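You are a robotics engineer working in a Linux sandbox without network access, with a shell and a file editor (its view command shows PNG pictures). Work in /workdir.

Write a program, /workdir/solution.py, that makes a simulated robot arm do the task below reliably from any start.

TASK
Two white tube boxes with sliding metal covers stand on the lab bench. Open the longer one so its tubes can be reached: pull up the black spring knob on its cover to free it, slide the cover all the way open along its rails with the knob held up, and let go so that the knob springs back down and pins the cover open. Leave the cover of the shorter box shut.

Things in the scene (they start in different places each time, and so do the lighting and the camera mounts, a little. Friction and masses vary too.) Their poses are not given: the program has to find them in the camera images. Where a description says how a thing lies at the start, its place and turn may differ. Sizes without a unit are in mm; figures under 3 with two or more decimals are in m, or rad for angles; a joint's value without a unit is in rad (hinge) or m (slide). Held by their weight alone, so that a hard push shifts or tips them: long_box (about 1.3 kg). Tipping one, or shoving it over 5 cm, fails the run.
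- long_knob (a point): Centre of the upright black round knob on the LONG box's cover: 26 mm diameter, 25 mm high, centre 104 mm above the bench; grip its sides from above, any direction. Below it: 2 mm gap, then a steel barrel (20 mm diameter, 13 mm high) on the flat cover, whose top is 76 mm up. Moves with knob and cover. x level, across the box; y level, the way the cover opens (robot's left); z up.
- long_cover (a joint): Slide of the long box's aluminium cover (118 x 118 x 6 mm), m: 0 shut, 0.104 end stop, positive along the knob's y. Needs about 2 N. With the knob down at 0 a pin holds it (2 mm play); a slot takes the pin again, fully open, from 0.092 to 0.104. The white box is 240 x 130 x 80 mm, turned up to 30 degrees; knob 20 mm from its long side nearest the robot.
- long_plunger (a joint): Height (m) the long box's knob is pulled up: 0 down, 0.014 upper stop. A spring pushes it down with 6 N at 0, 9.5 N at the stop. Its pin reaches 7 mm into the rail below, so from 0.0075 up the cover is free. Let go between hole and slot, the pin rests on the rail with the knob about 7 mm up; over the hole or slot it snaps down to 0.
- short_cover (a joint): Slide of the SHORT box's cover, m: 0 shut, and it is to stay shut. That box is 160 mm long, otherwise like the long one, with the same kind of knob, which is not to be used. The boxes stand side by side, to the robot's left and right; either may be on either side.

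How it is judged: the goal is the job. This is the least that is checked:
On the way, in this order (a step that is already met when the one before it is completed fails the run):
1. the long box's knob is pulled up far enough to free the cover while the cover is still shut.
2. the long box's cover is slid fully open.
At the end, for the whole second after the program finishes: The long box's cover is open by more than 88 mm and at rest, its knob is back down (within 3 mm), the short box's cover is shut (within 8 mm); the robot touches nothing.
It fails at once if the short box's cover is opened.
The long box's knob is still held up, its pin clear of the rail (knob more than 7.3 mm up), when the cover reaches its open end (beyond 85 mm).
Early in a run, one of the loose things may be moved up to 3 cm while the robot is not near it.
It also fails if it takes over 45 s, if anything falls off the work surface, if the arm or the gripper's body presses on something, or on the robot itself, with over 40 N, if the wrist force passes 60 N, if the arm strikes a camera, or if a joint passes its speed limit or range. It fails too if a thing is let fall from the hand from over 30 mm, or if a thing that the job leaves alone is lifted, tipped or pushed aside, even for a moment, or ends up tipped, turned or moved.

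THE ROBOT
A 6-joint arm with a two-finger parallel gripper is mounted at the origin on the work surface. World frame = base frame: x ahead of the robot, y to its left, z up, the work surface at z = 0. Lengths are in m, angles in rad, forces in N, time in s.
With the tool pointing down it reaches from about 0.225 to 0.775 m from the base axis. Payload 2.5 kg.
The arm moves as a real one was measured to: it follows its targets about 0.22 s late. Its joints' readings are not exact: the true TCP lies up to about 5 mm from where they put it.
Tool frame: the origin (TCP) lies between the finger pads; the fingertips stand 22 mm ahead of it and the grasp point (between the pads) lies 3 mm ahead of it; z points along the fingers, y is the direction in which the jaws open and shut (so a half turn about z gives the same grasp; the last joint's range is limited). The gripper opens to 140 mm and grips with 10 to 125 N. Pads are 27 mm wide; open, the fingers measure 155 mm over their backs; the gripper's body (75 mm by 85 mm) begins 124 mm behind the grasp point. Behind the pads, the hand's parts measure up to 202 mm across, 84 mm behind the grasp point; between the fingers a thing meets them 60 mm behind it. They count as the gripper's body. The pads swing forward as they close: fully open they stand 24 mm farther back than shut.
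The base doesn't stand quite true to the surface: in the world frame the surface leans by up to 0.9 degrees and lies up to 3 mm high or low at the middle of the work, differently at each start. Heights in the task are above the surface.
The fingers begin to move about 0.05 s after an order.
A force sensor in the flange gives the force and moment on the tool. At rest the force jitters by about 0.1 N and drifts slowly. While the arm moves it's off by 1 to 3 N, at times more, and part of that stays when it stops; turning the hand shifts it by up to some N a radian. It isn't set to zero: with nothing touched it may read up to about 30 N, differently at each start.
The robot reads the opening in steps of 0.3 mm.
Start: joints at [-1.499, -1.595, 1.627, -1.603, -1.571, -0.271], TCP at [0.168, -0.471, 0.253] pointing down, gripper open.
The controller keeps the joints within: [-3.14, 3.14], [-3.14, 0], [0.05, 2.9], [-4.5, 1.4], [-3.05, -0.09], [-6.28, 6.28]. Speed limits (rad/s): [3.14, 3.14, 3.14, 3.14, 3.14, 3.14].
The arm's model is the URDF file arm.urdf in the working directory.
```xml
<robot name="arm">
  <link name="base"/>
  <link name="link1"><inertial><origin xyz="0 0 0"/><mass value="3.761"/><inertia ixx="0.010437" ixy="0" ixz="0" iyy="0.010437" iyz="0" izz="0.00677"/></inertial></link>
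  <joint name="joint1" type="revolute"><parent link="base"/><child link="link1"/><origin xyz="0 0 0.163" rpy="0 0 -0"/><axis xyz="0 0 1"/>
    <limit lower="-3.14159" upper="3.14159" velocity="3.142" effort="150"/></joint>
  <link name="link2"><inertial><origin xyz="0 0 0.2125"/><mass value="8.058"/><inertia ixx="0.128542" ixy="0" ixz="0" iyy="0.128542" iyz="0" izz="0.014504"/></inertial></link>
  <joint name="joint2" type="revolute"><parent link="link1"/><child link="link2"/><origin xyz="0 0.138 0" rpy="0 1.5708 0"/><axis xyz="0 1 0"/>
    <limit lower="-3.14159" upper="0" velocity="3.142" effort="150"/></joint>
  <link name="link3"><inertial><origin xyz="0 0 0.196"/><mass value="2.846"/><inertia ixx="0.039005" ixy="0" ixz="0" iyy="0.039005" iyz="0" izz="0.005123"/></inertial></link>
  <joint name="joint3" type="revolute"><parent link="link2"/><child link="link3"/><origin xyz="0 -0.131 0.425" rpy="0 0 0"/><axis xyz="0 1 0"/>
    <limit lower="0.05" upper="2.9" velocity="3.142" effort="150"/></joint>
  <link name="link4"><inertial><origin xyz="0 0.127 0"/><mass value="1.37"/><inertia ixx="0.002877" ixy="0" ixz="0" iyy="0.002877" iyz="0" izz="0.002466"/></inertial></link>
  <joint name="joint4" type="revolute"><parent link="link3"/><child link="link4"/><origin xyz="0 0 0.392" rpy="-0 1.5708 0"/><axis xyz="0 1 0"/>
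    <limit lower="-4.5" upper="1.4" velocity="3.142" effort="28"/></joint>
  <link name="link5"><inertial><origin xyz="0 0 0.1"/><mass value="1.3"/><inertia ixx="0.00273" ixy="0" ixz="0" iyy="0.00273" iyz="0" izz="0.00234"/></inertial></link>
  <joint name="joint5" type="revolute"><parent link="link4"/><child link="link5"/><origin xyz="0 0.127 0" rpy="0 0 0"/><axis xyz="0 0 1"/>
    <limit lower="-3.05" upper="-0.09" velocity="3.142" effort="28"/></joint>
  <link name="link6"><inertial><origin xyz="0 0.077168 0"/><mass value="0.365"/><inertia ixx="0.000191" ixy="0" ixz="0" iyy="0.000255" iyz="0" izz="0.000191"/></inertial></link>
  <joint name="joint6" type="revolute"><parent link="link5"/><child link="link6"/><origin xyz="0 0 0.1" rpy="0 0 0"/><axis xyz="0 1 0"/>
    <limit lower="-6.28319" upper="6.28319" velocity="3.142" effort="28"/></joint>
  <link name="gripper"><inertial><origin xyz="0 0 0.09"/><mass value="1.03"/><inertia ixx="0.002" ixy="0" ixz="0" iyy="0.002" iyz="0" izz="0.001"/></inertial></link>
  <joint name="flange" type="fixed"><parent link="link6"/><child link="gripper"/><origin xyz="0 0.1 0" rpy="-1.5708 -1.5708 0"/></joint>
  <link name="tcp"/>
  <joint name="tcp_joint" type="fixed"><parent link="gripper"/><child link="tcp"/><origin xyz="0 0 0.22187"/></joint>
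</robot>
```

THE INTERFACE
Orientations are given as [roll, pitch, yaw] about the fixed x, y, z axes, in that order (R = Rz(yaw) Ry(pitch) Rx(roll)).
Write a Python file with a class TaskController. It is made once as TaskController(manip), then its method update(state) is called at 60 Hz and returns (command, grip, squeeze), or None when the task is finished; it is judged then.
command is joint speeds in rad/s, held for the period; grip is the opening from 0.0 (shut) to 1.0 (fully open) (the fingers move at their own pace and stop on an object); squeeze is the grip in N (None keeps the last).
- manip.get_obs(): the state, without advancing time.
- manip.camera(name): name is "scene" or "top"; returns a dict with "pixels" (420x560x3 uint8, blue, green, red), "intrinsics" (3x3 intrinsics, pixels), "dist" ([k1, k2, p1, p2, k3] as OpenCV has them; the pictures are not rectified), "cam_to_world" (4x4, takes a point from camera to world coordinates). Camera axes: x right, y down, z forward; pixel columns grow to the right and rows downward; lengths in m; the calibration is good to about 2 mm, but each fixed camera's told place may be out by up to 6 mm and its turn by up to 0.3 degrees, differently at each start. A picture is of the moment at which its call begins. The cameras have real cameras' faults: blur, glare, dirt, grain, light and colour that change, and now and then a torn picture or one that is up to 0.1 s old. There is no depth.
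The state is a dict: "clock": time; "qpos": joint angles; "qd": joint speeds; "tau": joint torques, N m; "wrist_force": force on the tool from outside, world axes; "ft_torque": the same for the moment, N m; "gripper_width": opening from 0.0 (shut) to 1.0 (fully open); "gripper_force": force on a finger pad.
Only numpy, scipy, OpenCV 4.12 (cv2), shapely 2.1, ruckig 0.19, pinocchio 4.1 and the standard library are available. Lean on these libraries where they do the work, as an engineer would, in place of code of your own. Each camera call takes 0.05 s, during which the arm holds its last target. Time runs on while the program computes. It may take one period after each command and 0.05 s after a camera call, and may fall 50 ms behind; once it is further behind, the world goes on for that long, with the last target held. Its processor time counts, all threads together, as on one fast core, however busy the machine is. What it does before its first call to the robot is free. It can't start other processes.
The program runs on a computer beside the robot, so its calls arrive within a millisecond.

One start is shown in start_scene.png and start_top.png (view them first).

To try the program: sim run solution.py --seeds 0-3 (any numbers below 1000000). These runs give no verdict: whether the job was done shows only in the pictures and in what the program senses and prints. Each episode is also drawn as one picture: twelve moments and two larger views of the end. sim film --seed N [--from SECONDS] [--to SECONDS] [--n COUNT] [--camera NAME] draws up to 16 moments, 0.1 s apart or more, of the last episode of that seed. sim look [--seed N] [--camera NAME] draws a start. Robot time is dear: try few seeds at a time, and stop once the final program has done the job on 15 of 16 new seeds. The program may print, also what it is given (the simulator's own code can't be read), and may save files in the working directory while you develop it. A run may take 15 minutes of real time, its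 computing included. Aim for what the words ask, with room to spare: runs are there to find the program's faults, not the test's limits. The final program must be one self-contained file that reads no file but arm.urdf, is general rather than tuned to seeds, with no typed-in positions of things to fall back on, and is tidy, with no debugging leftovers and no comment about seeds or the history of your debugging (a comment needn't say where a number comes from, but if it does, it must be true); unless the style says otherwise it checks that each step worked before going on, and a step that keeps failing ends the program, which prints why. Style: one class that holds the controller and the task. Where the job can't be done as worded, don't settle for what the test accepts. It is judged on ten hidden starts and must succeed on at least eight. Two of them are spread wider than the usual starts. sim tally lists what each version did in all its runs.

View /workdir/start_scene.png

View /workdir/start_top.png

```bash
cd /workdir; ls -la; sim --help; nproc; python3 -c "import matplotlib; print(matplotlib.__version__)"
```

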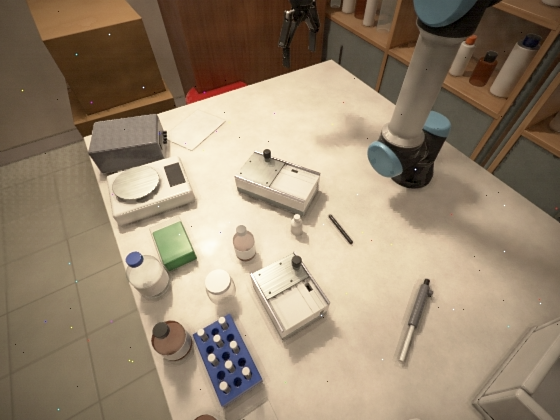

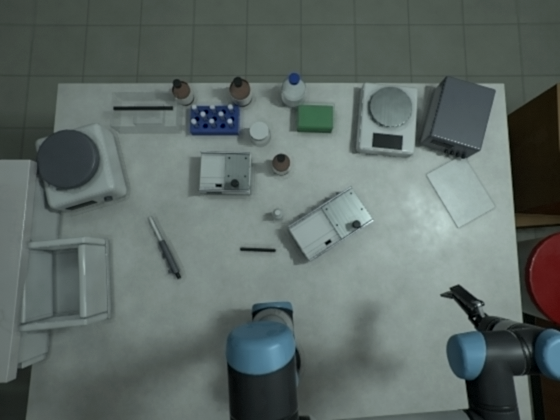

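```text
total 564
drwxr-xr-x  3 agent agent   4096 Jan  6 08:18 .
drwxr-xr-x 23 root  root    4096 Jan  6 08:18 ..
-rw-r--r--  1 agent agent   2854 Jan  1  1970 arm.urdf
drwxr-xr-x  2 agent agent   4096 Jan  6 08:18 pics
-rw-r--r--  1 agent agent 309828 Jan  1  1970 start_scene.png
-rw-r--r--  1 agent agent 247580 Jan  1  1970 start_top.png
usage: sim [-h] {run,look,film,tally} ...

positional arguments:
  {run,look,film,tally}

options:
  -h, --help            show this help message and exit
4
Traceback (most recent call last):
  File "<string>", line 1, in <module>
    import matplotlib; print(matplotlib.__version__)
    ^^^^^^^^^^^^^^^^^
ModuleNotFoundError: No module named 'matplotlib'
```

```bash
cd /workdir; for c in run look film tally; do sim $c --help; done; ls pics; python3 -c "
import cv2
a=cv2.imread('start_top.png')[130:280,170:400];b=cv2.imread('start_scene.png')[130:350,200:360]
cv2.imwrite('/tmp/a.png',cv2.resize(a,None,fx=5,fy=5,interpolation=cv2.INTER_CUBIC));cv2.imwrite('/tmp/b.png',cv2.resize(b,None,fx=5,fy=5,interpolation=cv2.INTER_CUBIC))"
```

View /tmp/a.png

View /tmp/b.png

```text
usage: sim run [-h] [--seeds SEEDS] [--film] program

positional arguments:
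  program

options:
  -h, --help     show this help message and exit
  --seeds SEEDS
  --film
usage: sim look [-h] [--seed SEED] [--camera CAMERA]

options:
  -h, --help       show this help message and exit
  --seed SEED
  --camera CAMERA
usage: sim film [-h] [--seed SEED] [--from START] [--to STOP] [--n N]
                [--camera CAMERA]

options:
  -h, --help       show this help message and exit
  --seed SEED
  --from START
  --to STOP
  --n N
  --camera CAMERA
usage: sim tally [-h] [program]

positional arguments:
  program

options:
  -h, --help  show this help message and exit
```

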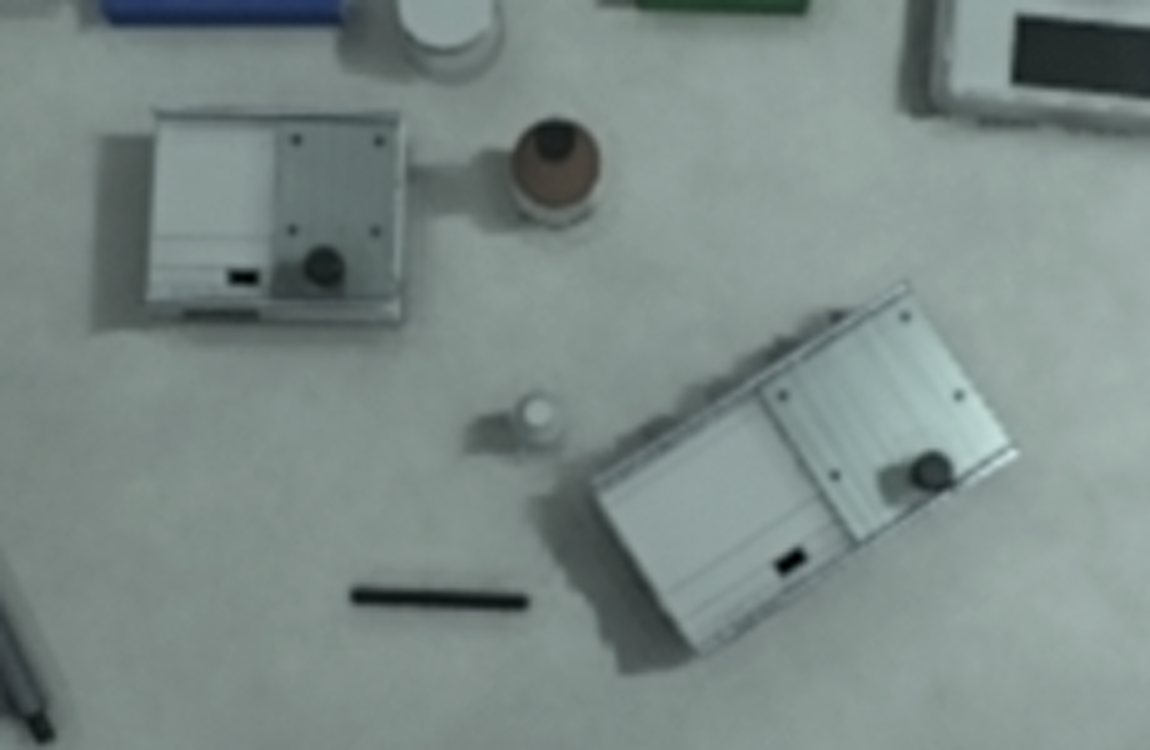

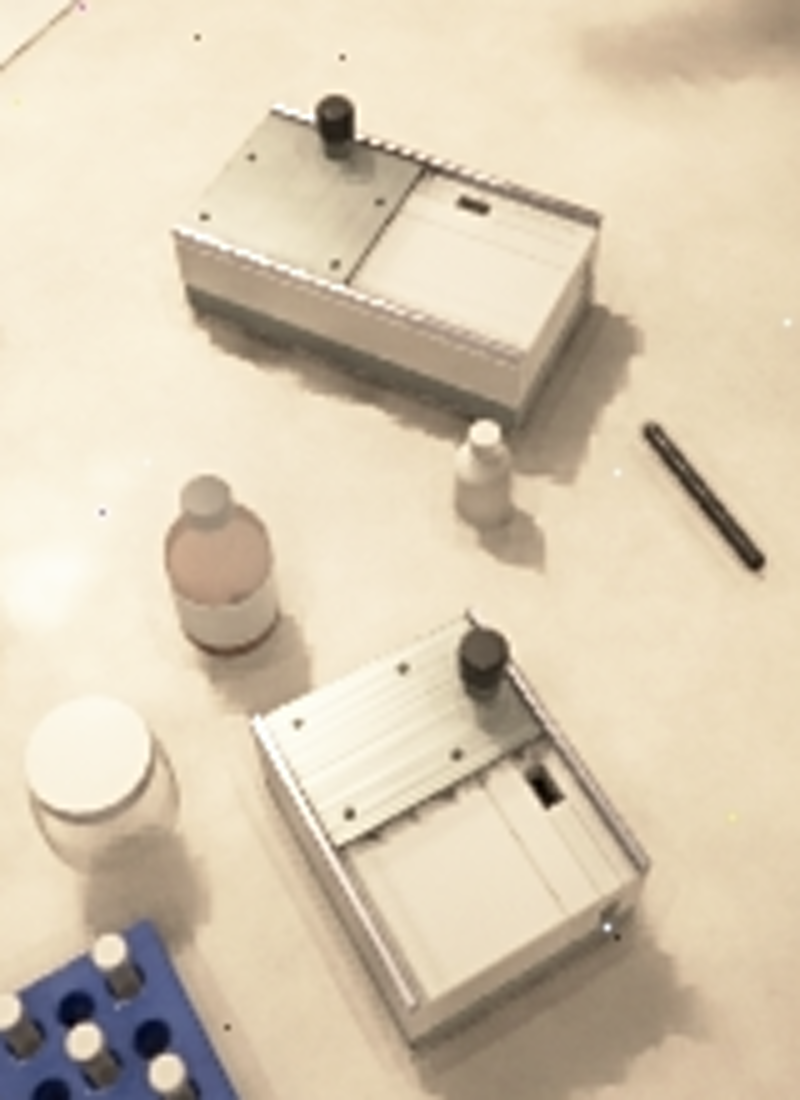

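```bash
cd /workdir; mkdir -p data; cat > cap.py <<'E'
import numpy as np, pickle, hashlib
class TaskController:
    def __init__(s, m): s.m=m
    def update(s, st):
        d={'st':st,'top':[], 'scene':[]}
        for i in range(3):
            for c in ('top','scene'): d[c].append(s.m.camera(c))
        h=hashlib.md5(np.asarray(d['top'][0]['cam_to_world']).tobytes()).hexdigest()[:6]
        pickle.dump(d,open(f'data/{h}.pkl','wb'))
        print('ID',h)
        np.set_printoptions(precision=4,suppress=True)
        for c in ('top','scene'): print({k:v for k,v in d[c][0].items() if k!='pixels'})
        print(st)
        return None
E
time sim run cap.py --seeds 0-1; ls data pics; time sim look --seed 2 --camera top
```

```text
seed 0: ran (1.6 s)
  peaks (forces smoothed over 0.04 s; joint_speed as a share of its limit): {'wrist_N': 0.02, 'joint_speed': 0.0}
  printed:
    ID f6d957
    {'intrinsics': array([[373.1233,   0.    , 279.5   ],
           [  0.    , 373.1233, 209.5   ],
           [  0.    ,   0.    ,   1.    ]]), 'dist': array([-0.05,  0.06,  0.  ,  0.  ,  0.  ]), 'cam_to_world': array([[-0.0073, -0.9903,  0.1391,  0.34  ],
           [-1.    ,  0.0081,  0.0053, -0.0431],
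           [-0.0064, -0.139 , -0.9903,  1.2209],
           [ 0.    ,  0.    ,  0.    ,  1.    ]])}
    {'intrinsics': array([[304.7567,   0.    , 287.935 ],
           [  0.    , 304.7567, 209.0858],
           [  0.    ,   0.    ,   1.    ]]), 'dist': array([0., 0., 0., 0., 0.]), 'cam_to_world': array([[-0.8758,  0.3869, -0.2886,  0.7381],
           [ 0.4825,  0.7167, -0.5035,  0.4223],
           [ 0.0121, -0.5803, -0.8143,  0.7999],
           [ 0.    ,  0.    ,  0.    ,  1.    ]])}
    {'clock': 0.0, 'qpos': array([-1.4993, -1.5945,  1.6272, -1.6035, -1.5708, -0.2713]), 'qd': array([ 0.0008, -0.0004, -0.0003, -0.0015, -0.0007,  0.    ]), 'tau': array([ -0.1225, -22.2821, -23.7117,  -2.6621,  -0.0082,   0.0073]), 'wrist_force': array([  5.4305,  10.3997, -17.4171]), 'ft_torque': array([ 0.3393, -0.0199,  0.0945]), 'gripper_force': 0.0, 'gripper_width': 1.0003999999999997}
seed 1: ran (1.6 s)
  peaks (forces smoothed over 0.04 s; joint_speed as a share of its limit): {'wrist_N': 0.03, 'joint_speed': 0.0}
  printed:
    ID c8b666
    {'intrinsics': array([[373.1233,   0.    , 279.5   ],
           [  0.    , 373.1233, 209.5   ],
           [  0.    ,   0.    ,   1.    ]]), 'dist': array([-0.05,  0.06,  0.  ,  0.  ,  0.  ]), 'cam_to_world': array([[-0.02  , -0.9905,  0.1359,  0.3376],
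           [-0.9998,  0.0202, -0.0001, -0.0213],
           [-0.0026, -0.1359, -0.9907,  1.2412],
           [ 0.    ,  0.    ,  0.    ,  1.    ]])}
    {'intrinsics': array([[304.7567,   0.    , 287.935 ],
           [  0.    , 304.7567, 209.0858],
           [  0.    ,   0.    ,   1.    ]]), 'dist': array([0., 0., 0., 0., 0.]), 'cam_to_world': array([[-0.8576,  0.4077, -0.3134,  0.75  ],
           [ 0.514 ,  0.6973, -0.4996,  0.4081],
           [ 0.0148, -0.5896, -0.8076,  0.7515],
           [ 0.    ,  0.    ,  0.    ,  1.    ]])}
    {'clock': 0.0, 'qpos': array([-1.4993, -1.5945,  1.6272, -1.6035, -1.5708, -0.2713]), 'qd': array([-0.0001,  0.0004, -0.0015,  0.0004,  0.0012,  0.0009]), 'tau': array([  0.3077, -22.6591, -23.6789,  -2.6435,   0.0366,   0.0171]), 'wrist_force': array([ 1.5382, -9.9413, -4.492 ]), 'ft_torque': array([0.0281, 0.0001, 0.0175]), 'gripper_force': 0.0, 'gripper_width': 1.0003999999999997}
2 run
data:
c8b666.pkl
f6d957.pkl

pics:
picture: /workdir/pics/look_1.png

real	0m5.051s
user	0m0.019s
sys	0m0.008s

real	0m2.690s
user	0m0.025s
sys	0m0.004s
```

```bash
cd /workdir; sim run cap.py --seeds 2-19 | grep -E "^seed|ID" | paste - - | tee ids.txt; ls pics
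cat > mont.py <<'E'
import cv2,pickle,numpy as np,re
ids={0:'f6d957',1:'c8b666'}
for l in open('ids.txt'):
    m=re.match(r'seed (\d+).*ID (\w+)',l); ids[int(m[1])]=m[2]
import os
for s,h in ids.items(): os.rename(f'data/{h}.pkl',f'data/s{s}.pkl')
for c,sl in (('top',np.s_[60:320,110:450]),('scene',np.s_[100:400,120:460])):
    ims=[]
    for s in range(20):
        im=pickle.load(open(f'data/s{s}.pkl','rb'))[c][0]['pixels'][sl].copy()
        cv2.putText(im,str(s),(5,20),0,.7,(0,0,255),2); ims.append(im)
    cv2.imwrite(f'/tmp/{c}.png',np.vstack([np.hstack(ims[i:i+5]) for i in range(0,20,5)]))
E
python3 mont.py
```

View /tmp/top.png

View /tmp/scene.png

```text
seed 2: ran (1.6 s)	    ID 71fc77
seed 3: ran (1.6 s)	    ID 6f144b
seed 4: ran (1.6 s)	    ID fce75a
seed 5: ran (1.6 s)	    ID d0a8ba
seed 6: ran (1.6 s)	    ID 40b1b2
seed 7: ran (1.6 s)	    ID 501569
seed 8: ran (1.6 s)	    ID 186243
seed 9: ran (1.6 s)	    ID f3f3a4
seed 10: ran (1.6 s)	    ID efde28
seed 11: ran (1.6 s)	    ID 67238c
seed 12: ran (1.6 s)	    ID 82ba97
seed 13: ran (1.6 s)	    ID 6f79cc
seed 14: ran (1.6 s)	    ID 7445d8
seed 15: ran (1.6 s)	    ID c1d6b6
seed 16: ran (1.6 s)	    ID 49592e
seed 17: ran (1.6 s)	    ID 94951f
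seed 18: ran (1.6 s)	    ID 3bd001
seed 19: ran (1.6 s)	    ID b8846f
look_1.png
```

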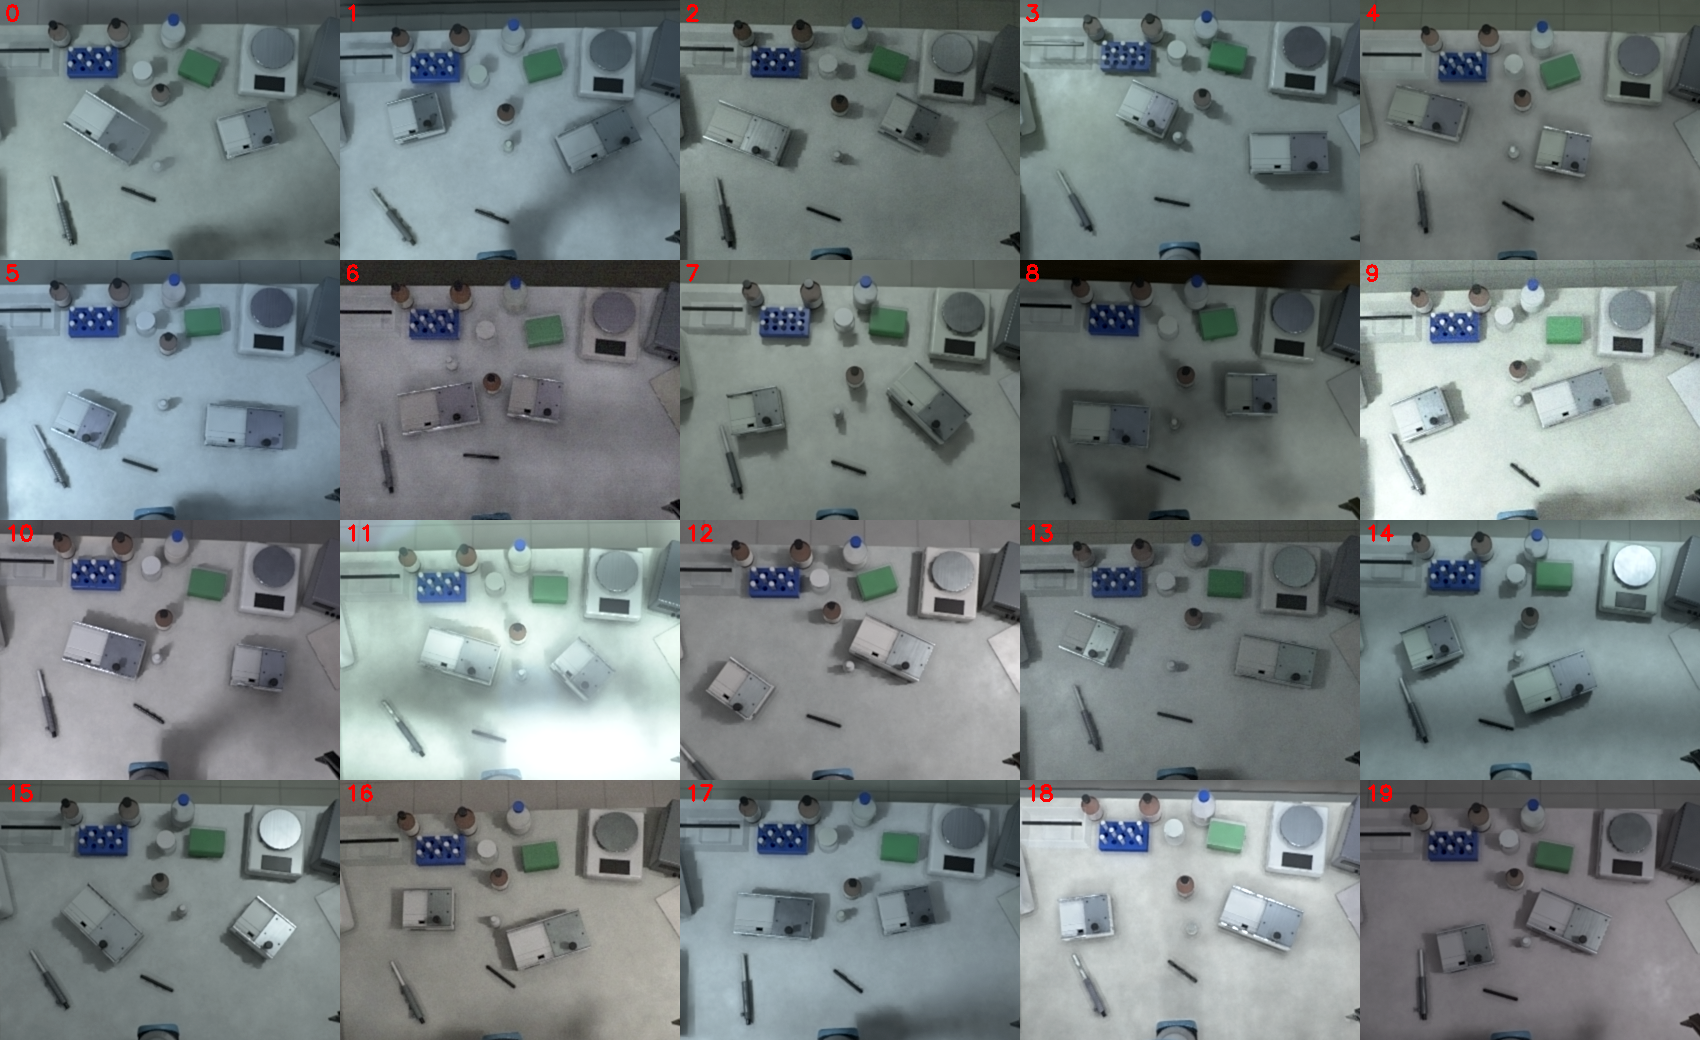

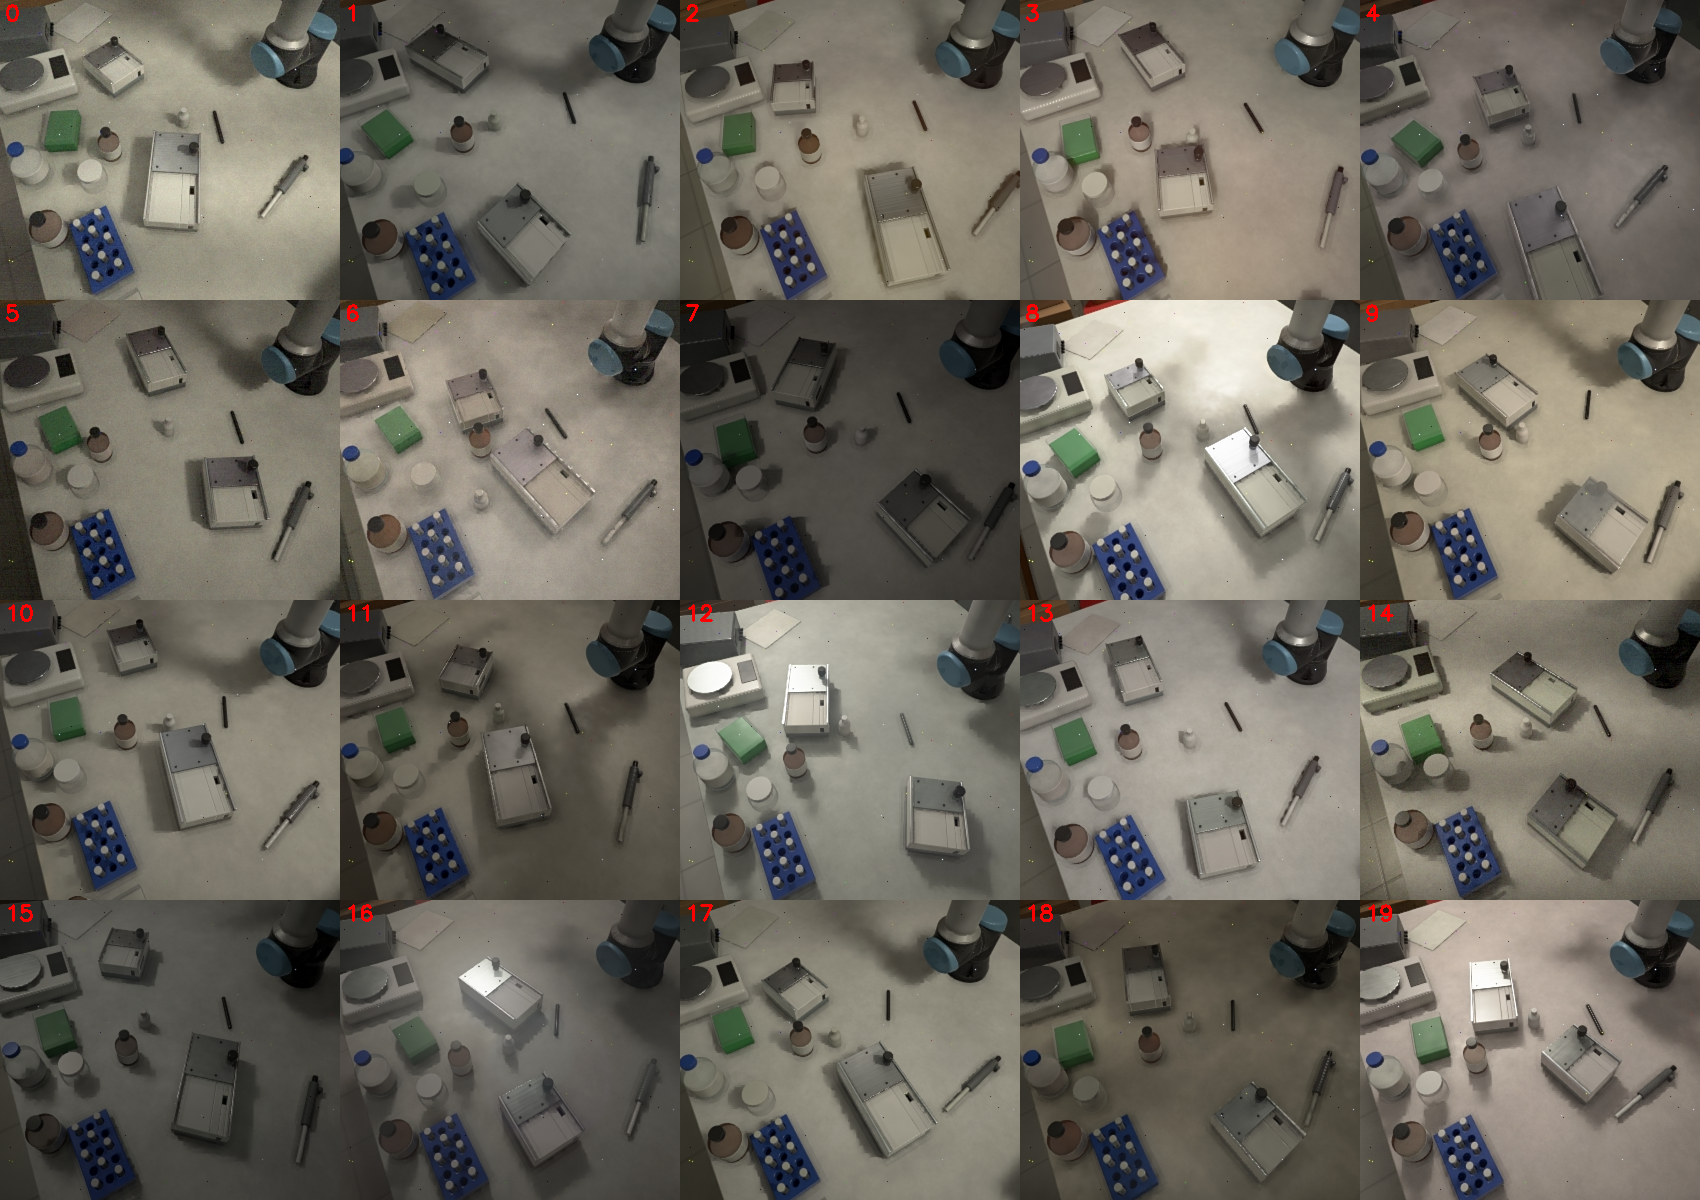

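```bash
cd /workdir; cat > util.py <<'E'
import cv2,pickle,numpy as np
def load(s): return pickle.load(open(f'data/s{s}.pkl','rb'))
def proj(c,P):
    T=np.linalg.inv(c['cam_to_world']); p=P@T[:3,:3].T+T[:3,3]
    x=p[...,:2]/p[...,2:]; r=(x**2).sum(-1,keepdims=True); d=c['dist']
    x=x*(1+d[0]*r+d[1]*r*r); K=c['intrinsics']
    return x*[K[0,0],K[1,1]]+K[:2,2]
def gray(d,c): return np.median([cv2.cvtColor(f['pixels'],cv2.COLOR_BGR2GRAY) for f in d[c]],0).astype(np.float32)
def rect(d,c,pose,z,xs,ys):
    X,Y=np.meshgrid(xs,ys,indexing='ij'); cs,sn=np.cos(pose[2]),np.sin(pose[2])
    P=np.stack([pose[0]+cs*X-sn*Y,pose[1]+sn*X+cs*Y,X*0+z],-1)
    uv=proj(d[c][0],P).astype(np.float32)
    return cv2.remap(gray(d,c),uv[...,0],uv[...,1],cv2.INTER_CUBIC)
E
python3 -c "
from util import *
rows=[]
for s in (3,18):
    d=load(s); 
    for c in ('top','scene'):
        im=rect(d,c,(0,0,0),.076,np.arange(.7,.3,-.001),np.arange(.45,-.45,-.001)); rows.append(im/im.max()*255)
cv2.imwrite('/tmp/a.png',np.vstack([np.hstack(rows[:2]),np.hstack(rows[2:])]))
"
```

View /tmp/a.png

```text
[ WARN:0@0.193] global loadsave.cpp:1063 imwrite_ Unsupported depth image for selected encoder is fallbacked to CV_8U.
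```

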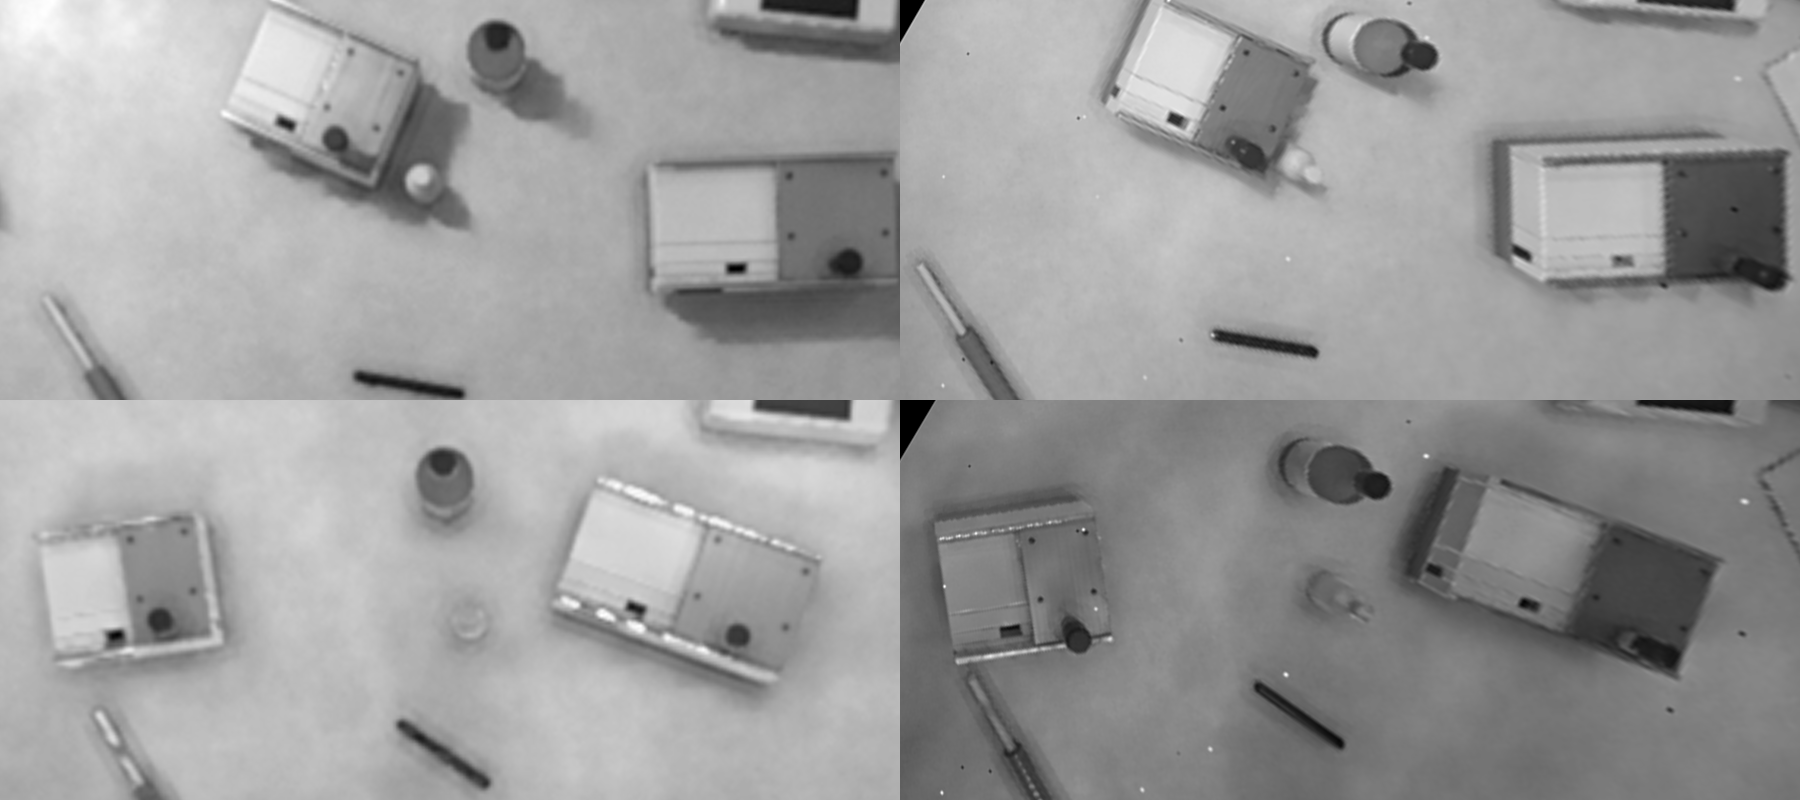

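```bash
cd /workdir; cat > per.py <<'E'
import cv2, numpy as np
from scipy import ndimage, optimize
cv2.setNumThreads(1)
CELL=0.002
GRID_X=np.arange(0.15,0.85,CELL); GRID_Y=np.arange(-0.66,0.66,CELL)
LONG,SHORT=0.240,0.160
COVER_Z=0.076
YAWS=np.radians(np.arange(-50,51,2.0))
class P:
    @staticmethod
    def plan_view(image, shot, z):
        X,Y=np.meshgrid(GRID_X,GRID_Y,indexing='ij')
        T=np.linalg.inv(shot['cam_to_world'])
        ...
    def features(self, shots):
        shot=shots[0]
        grey=np.median([cv2.cvtColor(s['pixels'],cv2.COLOR_BGR2GRAY) for s in shots],axis=0)
        image=np.log(grey+8.0).astype(np.float32)
        K=np.asarray(shot['intrinsics']); T=np.linalg.inv(shot['cam_to_world'])
        def plan(z):
            H=T[:3]@np.array([[0,CELL,GRID_X[0]],[CELL,0,GRID_Y[0]],[0,0,z],[0,0,1]])
            u,v=cv2.initUndistortRectifyMap(K,np.asarray(shot['dist']),np.linalg.inv(H),np.eye(3),(len(GRID_Y),len(GRID_X)),cv2.CV_32FC1)
            return cv2.remap(image,u,v,cv2.INTER_CUBIC,borderMode=cv2.BORDER_REPLICATE)
        def spots(view,sigma,half):
            s=sigma/CELL
            g=cv2.GaussianBlur(view,(0,0),s)
            a,b,c=(cv2.Sobel(g,-1,i,j,scale=s*s/4) for i,j in((2,0),(1,1),(0,2)))
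            r=np.maximum((a+c)/2-np.hypot((a-c)/2,b),0)
            return r/(r+half)
        deck=plan(COVER_Z)
        g=cv2.GaussianBlur(deck,(0,0),0.8)
        gx,gy=cv2.Sobel(g,-1,0,1,scale=1/8),cv2.Sobel(g,-1,1,0,scale=1/8)
        xx,xy,yy=(cv2.GaussianBlur(m,(0,0),1.3) for m in (gx*gx,gx*gy,gy*gy))
        n=xx+yy+0.015**2
        return dict(knob=spots(plan(0.108),0.009,0.08),slot=spots(plan(0.070),0.006,0.08),screw=spots(deck,0.003,0.025),cos=(xx-yy)/n,sin=2*xy/n)
    @staticmethod
    def score(maps,poses,length):
        poses=np.atleast_2d(poses)
        x,y,yaw=poses.T[:,:,None]
        c,s=np.cos(yaw),np.sin(yaw)
        def mean(name,pts):
            px,py=np.asarray(pts).T
            ij=[(x+c*px-s*py-GRID_X[0])/CELL,(y+s*px+c*py-GRID_Y[0])/CELL]
            return ndimage.map_coordinates(maps[name],ij,order=1).mean(axis=1)
        def edge(pts): return mean('cos',pts)*np.cos(2*poses[:,2])+mean('sin',pts)*np.sin(2*poses[:,2])
        q=length/4
        rails=[(u,v) for u in(-0.017,0.107) for v in np.linspace(0.01-q,3*q-0.01,12)]
        ends=[(u,v) for v in(-q,q-0.001,3*q) for u in np.linspace(0.015,0.095,6)]
        screws=[(u,v) for u in(0.031,0.091) for v in(0.013-q,q-0.013)]
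        return (mean('knob',[(0,0)])+mean('slot',[(0,2*q-0.022)])+2*mean('screw',screws)+edge(rails)-edge(ends))/6
    def polish(self,maps,pose,length,reach):
        best=np.array(pose)
        steps=np.stack(np.meshgrid(*[np.arange(-2,3)]*3),-1).reshape(-1,3)
        for k in reach:
            tries=best+steps*[k,k,k*8]
            sc=self.score(maps,tries,length); best=tries[sc.argmax()]
        return best,sc.max()
    def find(self,views,length):
        cands=[]
        for maps in views:
            poses=[]
            for name,along in(('knob',0),('slot',length/2-0.022)):
                m=maps[name]; i,j=np.nonzero((m==cv2.dilate(m,np.ones((7,7))))&(m>0.1))
                for k in np.argsort(-m[i,j])[:60]:
                    poses.append(np.c_[GRID_X[i[k]]+along*np.sin(YAWS),GRID_Y[j[k]]-along*np.cos(YAWS),YAWS])
            if not poses: continue
            poses=np.array(poses); sc=self.score(maps,poses.reshape(-1,3),length).reshape(len(poses),-1)
            for k in np.argsort(-sc.max(1))[:4]: cands.append(poses[k,sc[k].argmax()])
        out=[]
        for p in cands:
            fits=[self.polish(m,p,length,(0.005,0.002,0.0007)) for m in views]
            out.append((sum(f[1] for f in fits),fits))
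        out.sort(key=lambda o:-o[0])
        return out
if __name__=='__main__':
    from util import *; import time
    np.set_printoptions(precision=1,suppress=True)
    p=P(); ims=[]
    for s in range(20):
        d=load(s); t=time.process_time()
        v=[p.features(d[c]) for c in('top','scene')]; t1=time.process_time()-t
        o=p.find(v,LONG); t=time.process_time()-t
        f=o[0][1]; sec=[x[0] for x in o if np.linalg.norm(x[1][0][0][:2]-f[0][0][:2])>.04]
        os_=p.find(v,SHORT)
        u=[1e3,1e3,57.3]
        print(s,f[0][0]*u,(f[1][0]-f[0][0])*u,'%.2f %.2f 2nd %.2f | short %.2f %.2f'%(f[0][1],f[1][1],max(sec+[0]),os_[0][1][0][1],os_[0][1][1][1]),os_[0][1][0][0]*u,'t %.2f %.2f'%(t1,t))
        for k,c in enumerate(('top','scene')):
            im=rect(d,c,f[k][0],.076,np.arange(.13,-.04,-.001),np.arange(.2,-.08,-.001)); ims.append(im/np.percentile(im,98)*230)
    m=[np.mean(ims[k::2],0) for k in(0,1)]
    m=[cv2.resize(x,None,fx=3,fy=3) for x in m]
    cv2.imwrite('/tmp/b.png',np.hstack(m).clip(0,255).astype(np.uint8))
    cv2.imwrite('/tmp/a.png',np.vstack([np.hstack(ims[i:i+8]) for i in range(0,40,8)]).clip(0,255).astype(np.uint8))
E
python3 per.py
```

View /tmp/a.png

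View /tmp/b.png

```text
0 [504.7 135.3 -32.8] [-12.7  -5.6  -0.6] 0.66 0.80 2nd 0.63 | short 0.76 0.63 [ 525.1 -333.7   15.1] t 0.06 0.14
1 [ 513.4 -379.5   23.5] [ 8.  -5.1  0.8] 0.74 0.70 2nd 0.65 | short 0.74 0.81 [578.3 232.   14. ] t 0.05 0.14
2 [492.5 254.6 -19.7] [-10.    2.    0.3] 0.77 0.78 2nd 0.69 | short 0.79 0.72 [ 542.3 -245.7  -25.9] t 0.05 0.14
3 [ 434.6 -387.9    1.9] [ 2.7  8.3 -0.9] 0.80 0.65 2nd 0.69 | short 0.73 0.70 [553.7 111.  -23.1] t 0.05 0.15
4 [566.9 276.9 -13.5] [0.1 0.  0.9] 0.77 0.80 2nd 0.63 | short 0.76 0.70 [ 448.6 -155.7  -10.6] t 0.05 0.15
5 [ 380.4 -323.3   -6. ] [ 5.6 -0.7  0. ] 0.78 0.67 2nd 0.63 | short 0.71 0.80 [402.7 220.  -24. ] t 0.05 0.14
6 [474.7 121.5  10.3] [ 4.3  0.7 -0. ] 0.77 0.73 2nd 0.58 | short 0.76 0.73 [ 493.3 -153.3   -8.2] t 0.06 0.14
7 [ 453.2 -272.5  -44. ] [-2.9  5.7  0. ] 0.76 0.66 2nd 0.59 | short 0.74 0.79 [450.1 239.3  11.7] t 0.06 0.16
8 [398.7 146.6  -2. ] [ 4.3  2.7 -0.6] 0.80 0.71 2nd 0.53 | short 0.82 0.72 [ 510.  -281.3    1.3] t 0.05 0.14
9 [ 520.7 -238.    16. ] [-9.4  3.7  0. ] 0.77 0.71 2nd 0.57 | short 0.72 0.67 [476.9 265.8  21.1] t 0.06 0.16
10 [478.3 125.6 -14.3] [-0.7  3.3  0. ] 0.79 0.79 2nd 0.67 | short 0.74 0.68 [ 442.9 -361.1   -6.8] t 0.06 0.16
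11 [485.3 102.6 -16.3] [ 5.7  1.4 -1. ] 0.67 0.81 2nd 0.58 | short 0.51 0.68 [ 439.  -243.3  -44.9] t 0.05 0.14
12 [ 506.  -202.   -24.3] [ 0.  -4.3 -1. ] 0.79 0.73 2nd 0.59 | short 0.79 0.80 [377.2 305.1 -33.7] t 0.06 0.15
13 [ 466.7 -349.4  -11.9] [-7.3 -2.  -0.3] 0.76 0.63 2nd 0.56 | short 0.71 0.81 [546.4 277.7 -22.4] t 0.05 0.15
14 [ 422.  -183.3   21.3] [2.  0.6 0. ] 0.76 0.73 2nd 0.53 | short 0.79 0.80 [531.3 231.   22.9] t 0.06 0.14
15 [433.1 193.2 -42.6] [-0.7 -2.7  0.5] 0.76 0.82 2nd 0.56 | short 0.77 0.70 [ 437.  -311.7  -38.9] t 0.05 0.15
16 [ 448.7 -210.2   15.7] [ 3.3 12.   0.3] 0.77 0.67 2nd 0.48 | short 0.82 0.73 [540.3 207.4  -0.8] t 0.06 0.15
17 [476.  178.7  -3.7] [ 8.  -6.4  0. ] 0.79 0.79 2nd 0.71 | short 0.79 0.70 [ 516.1 -232.1   11.9] t 0.05 0.15
18 [ 459.3 -280.9  -19.1] [-0.7  2.7 -1. ] 0.71 0.74 2nd 0.48 | short 0.77 0.73 [474.3 279.    8.9] t 0.06 0.16
19 [ 474.  -195.7  -23.1] [-6.3 -2.9 -0.5] 0.78 0.74 2nd 0.60 | short 0.78 0.73 [415.4 121.3  12.9] t 0.06 0.15
```

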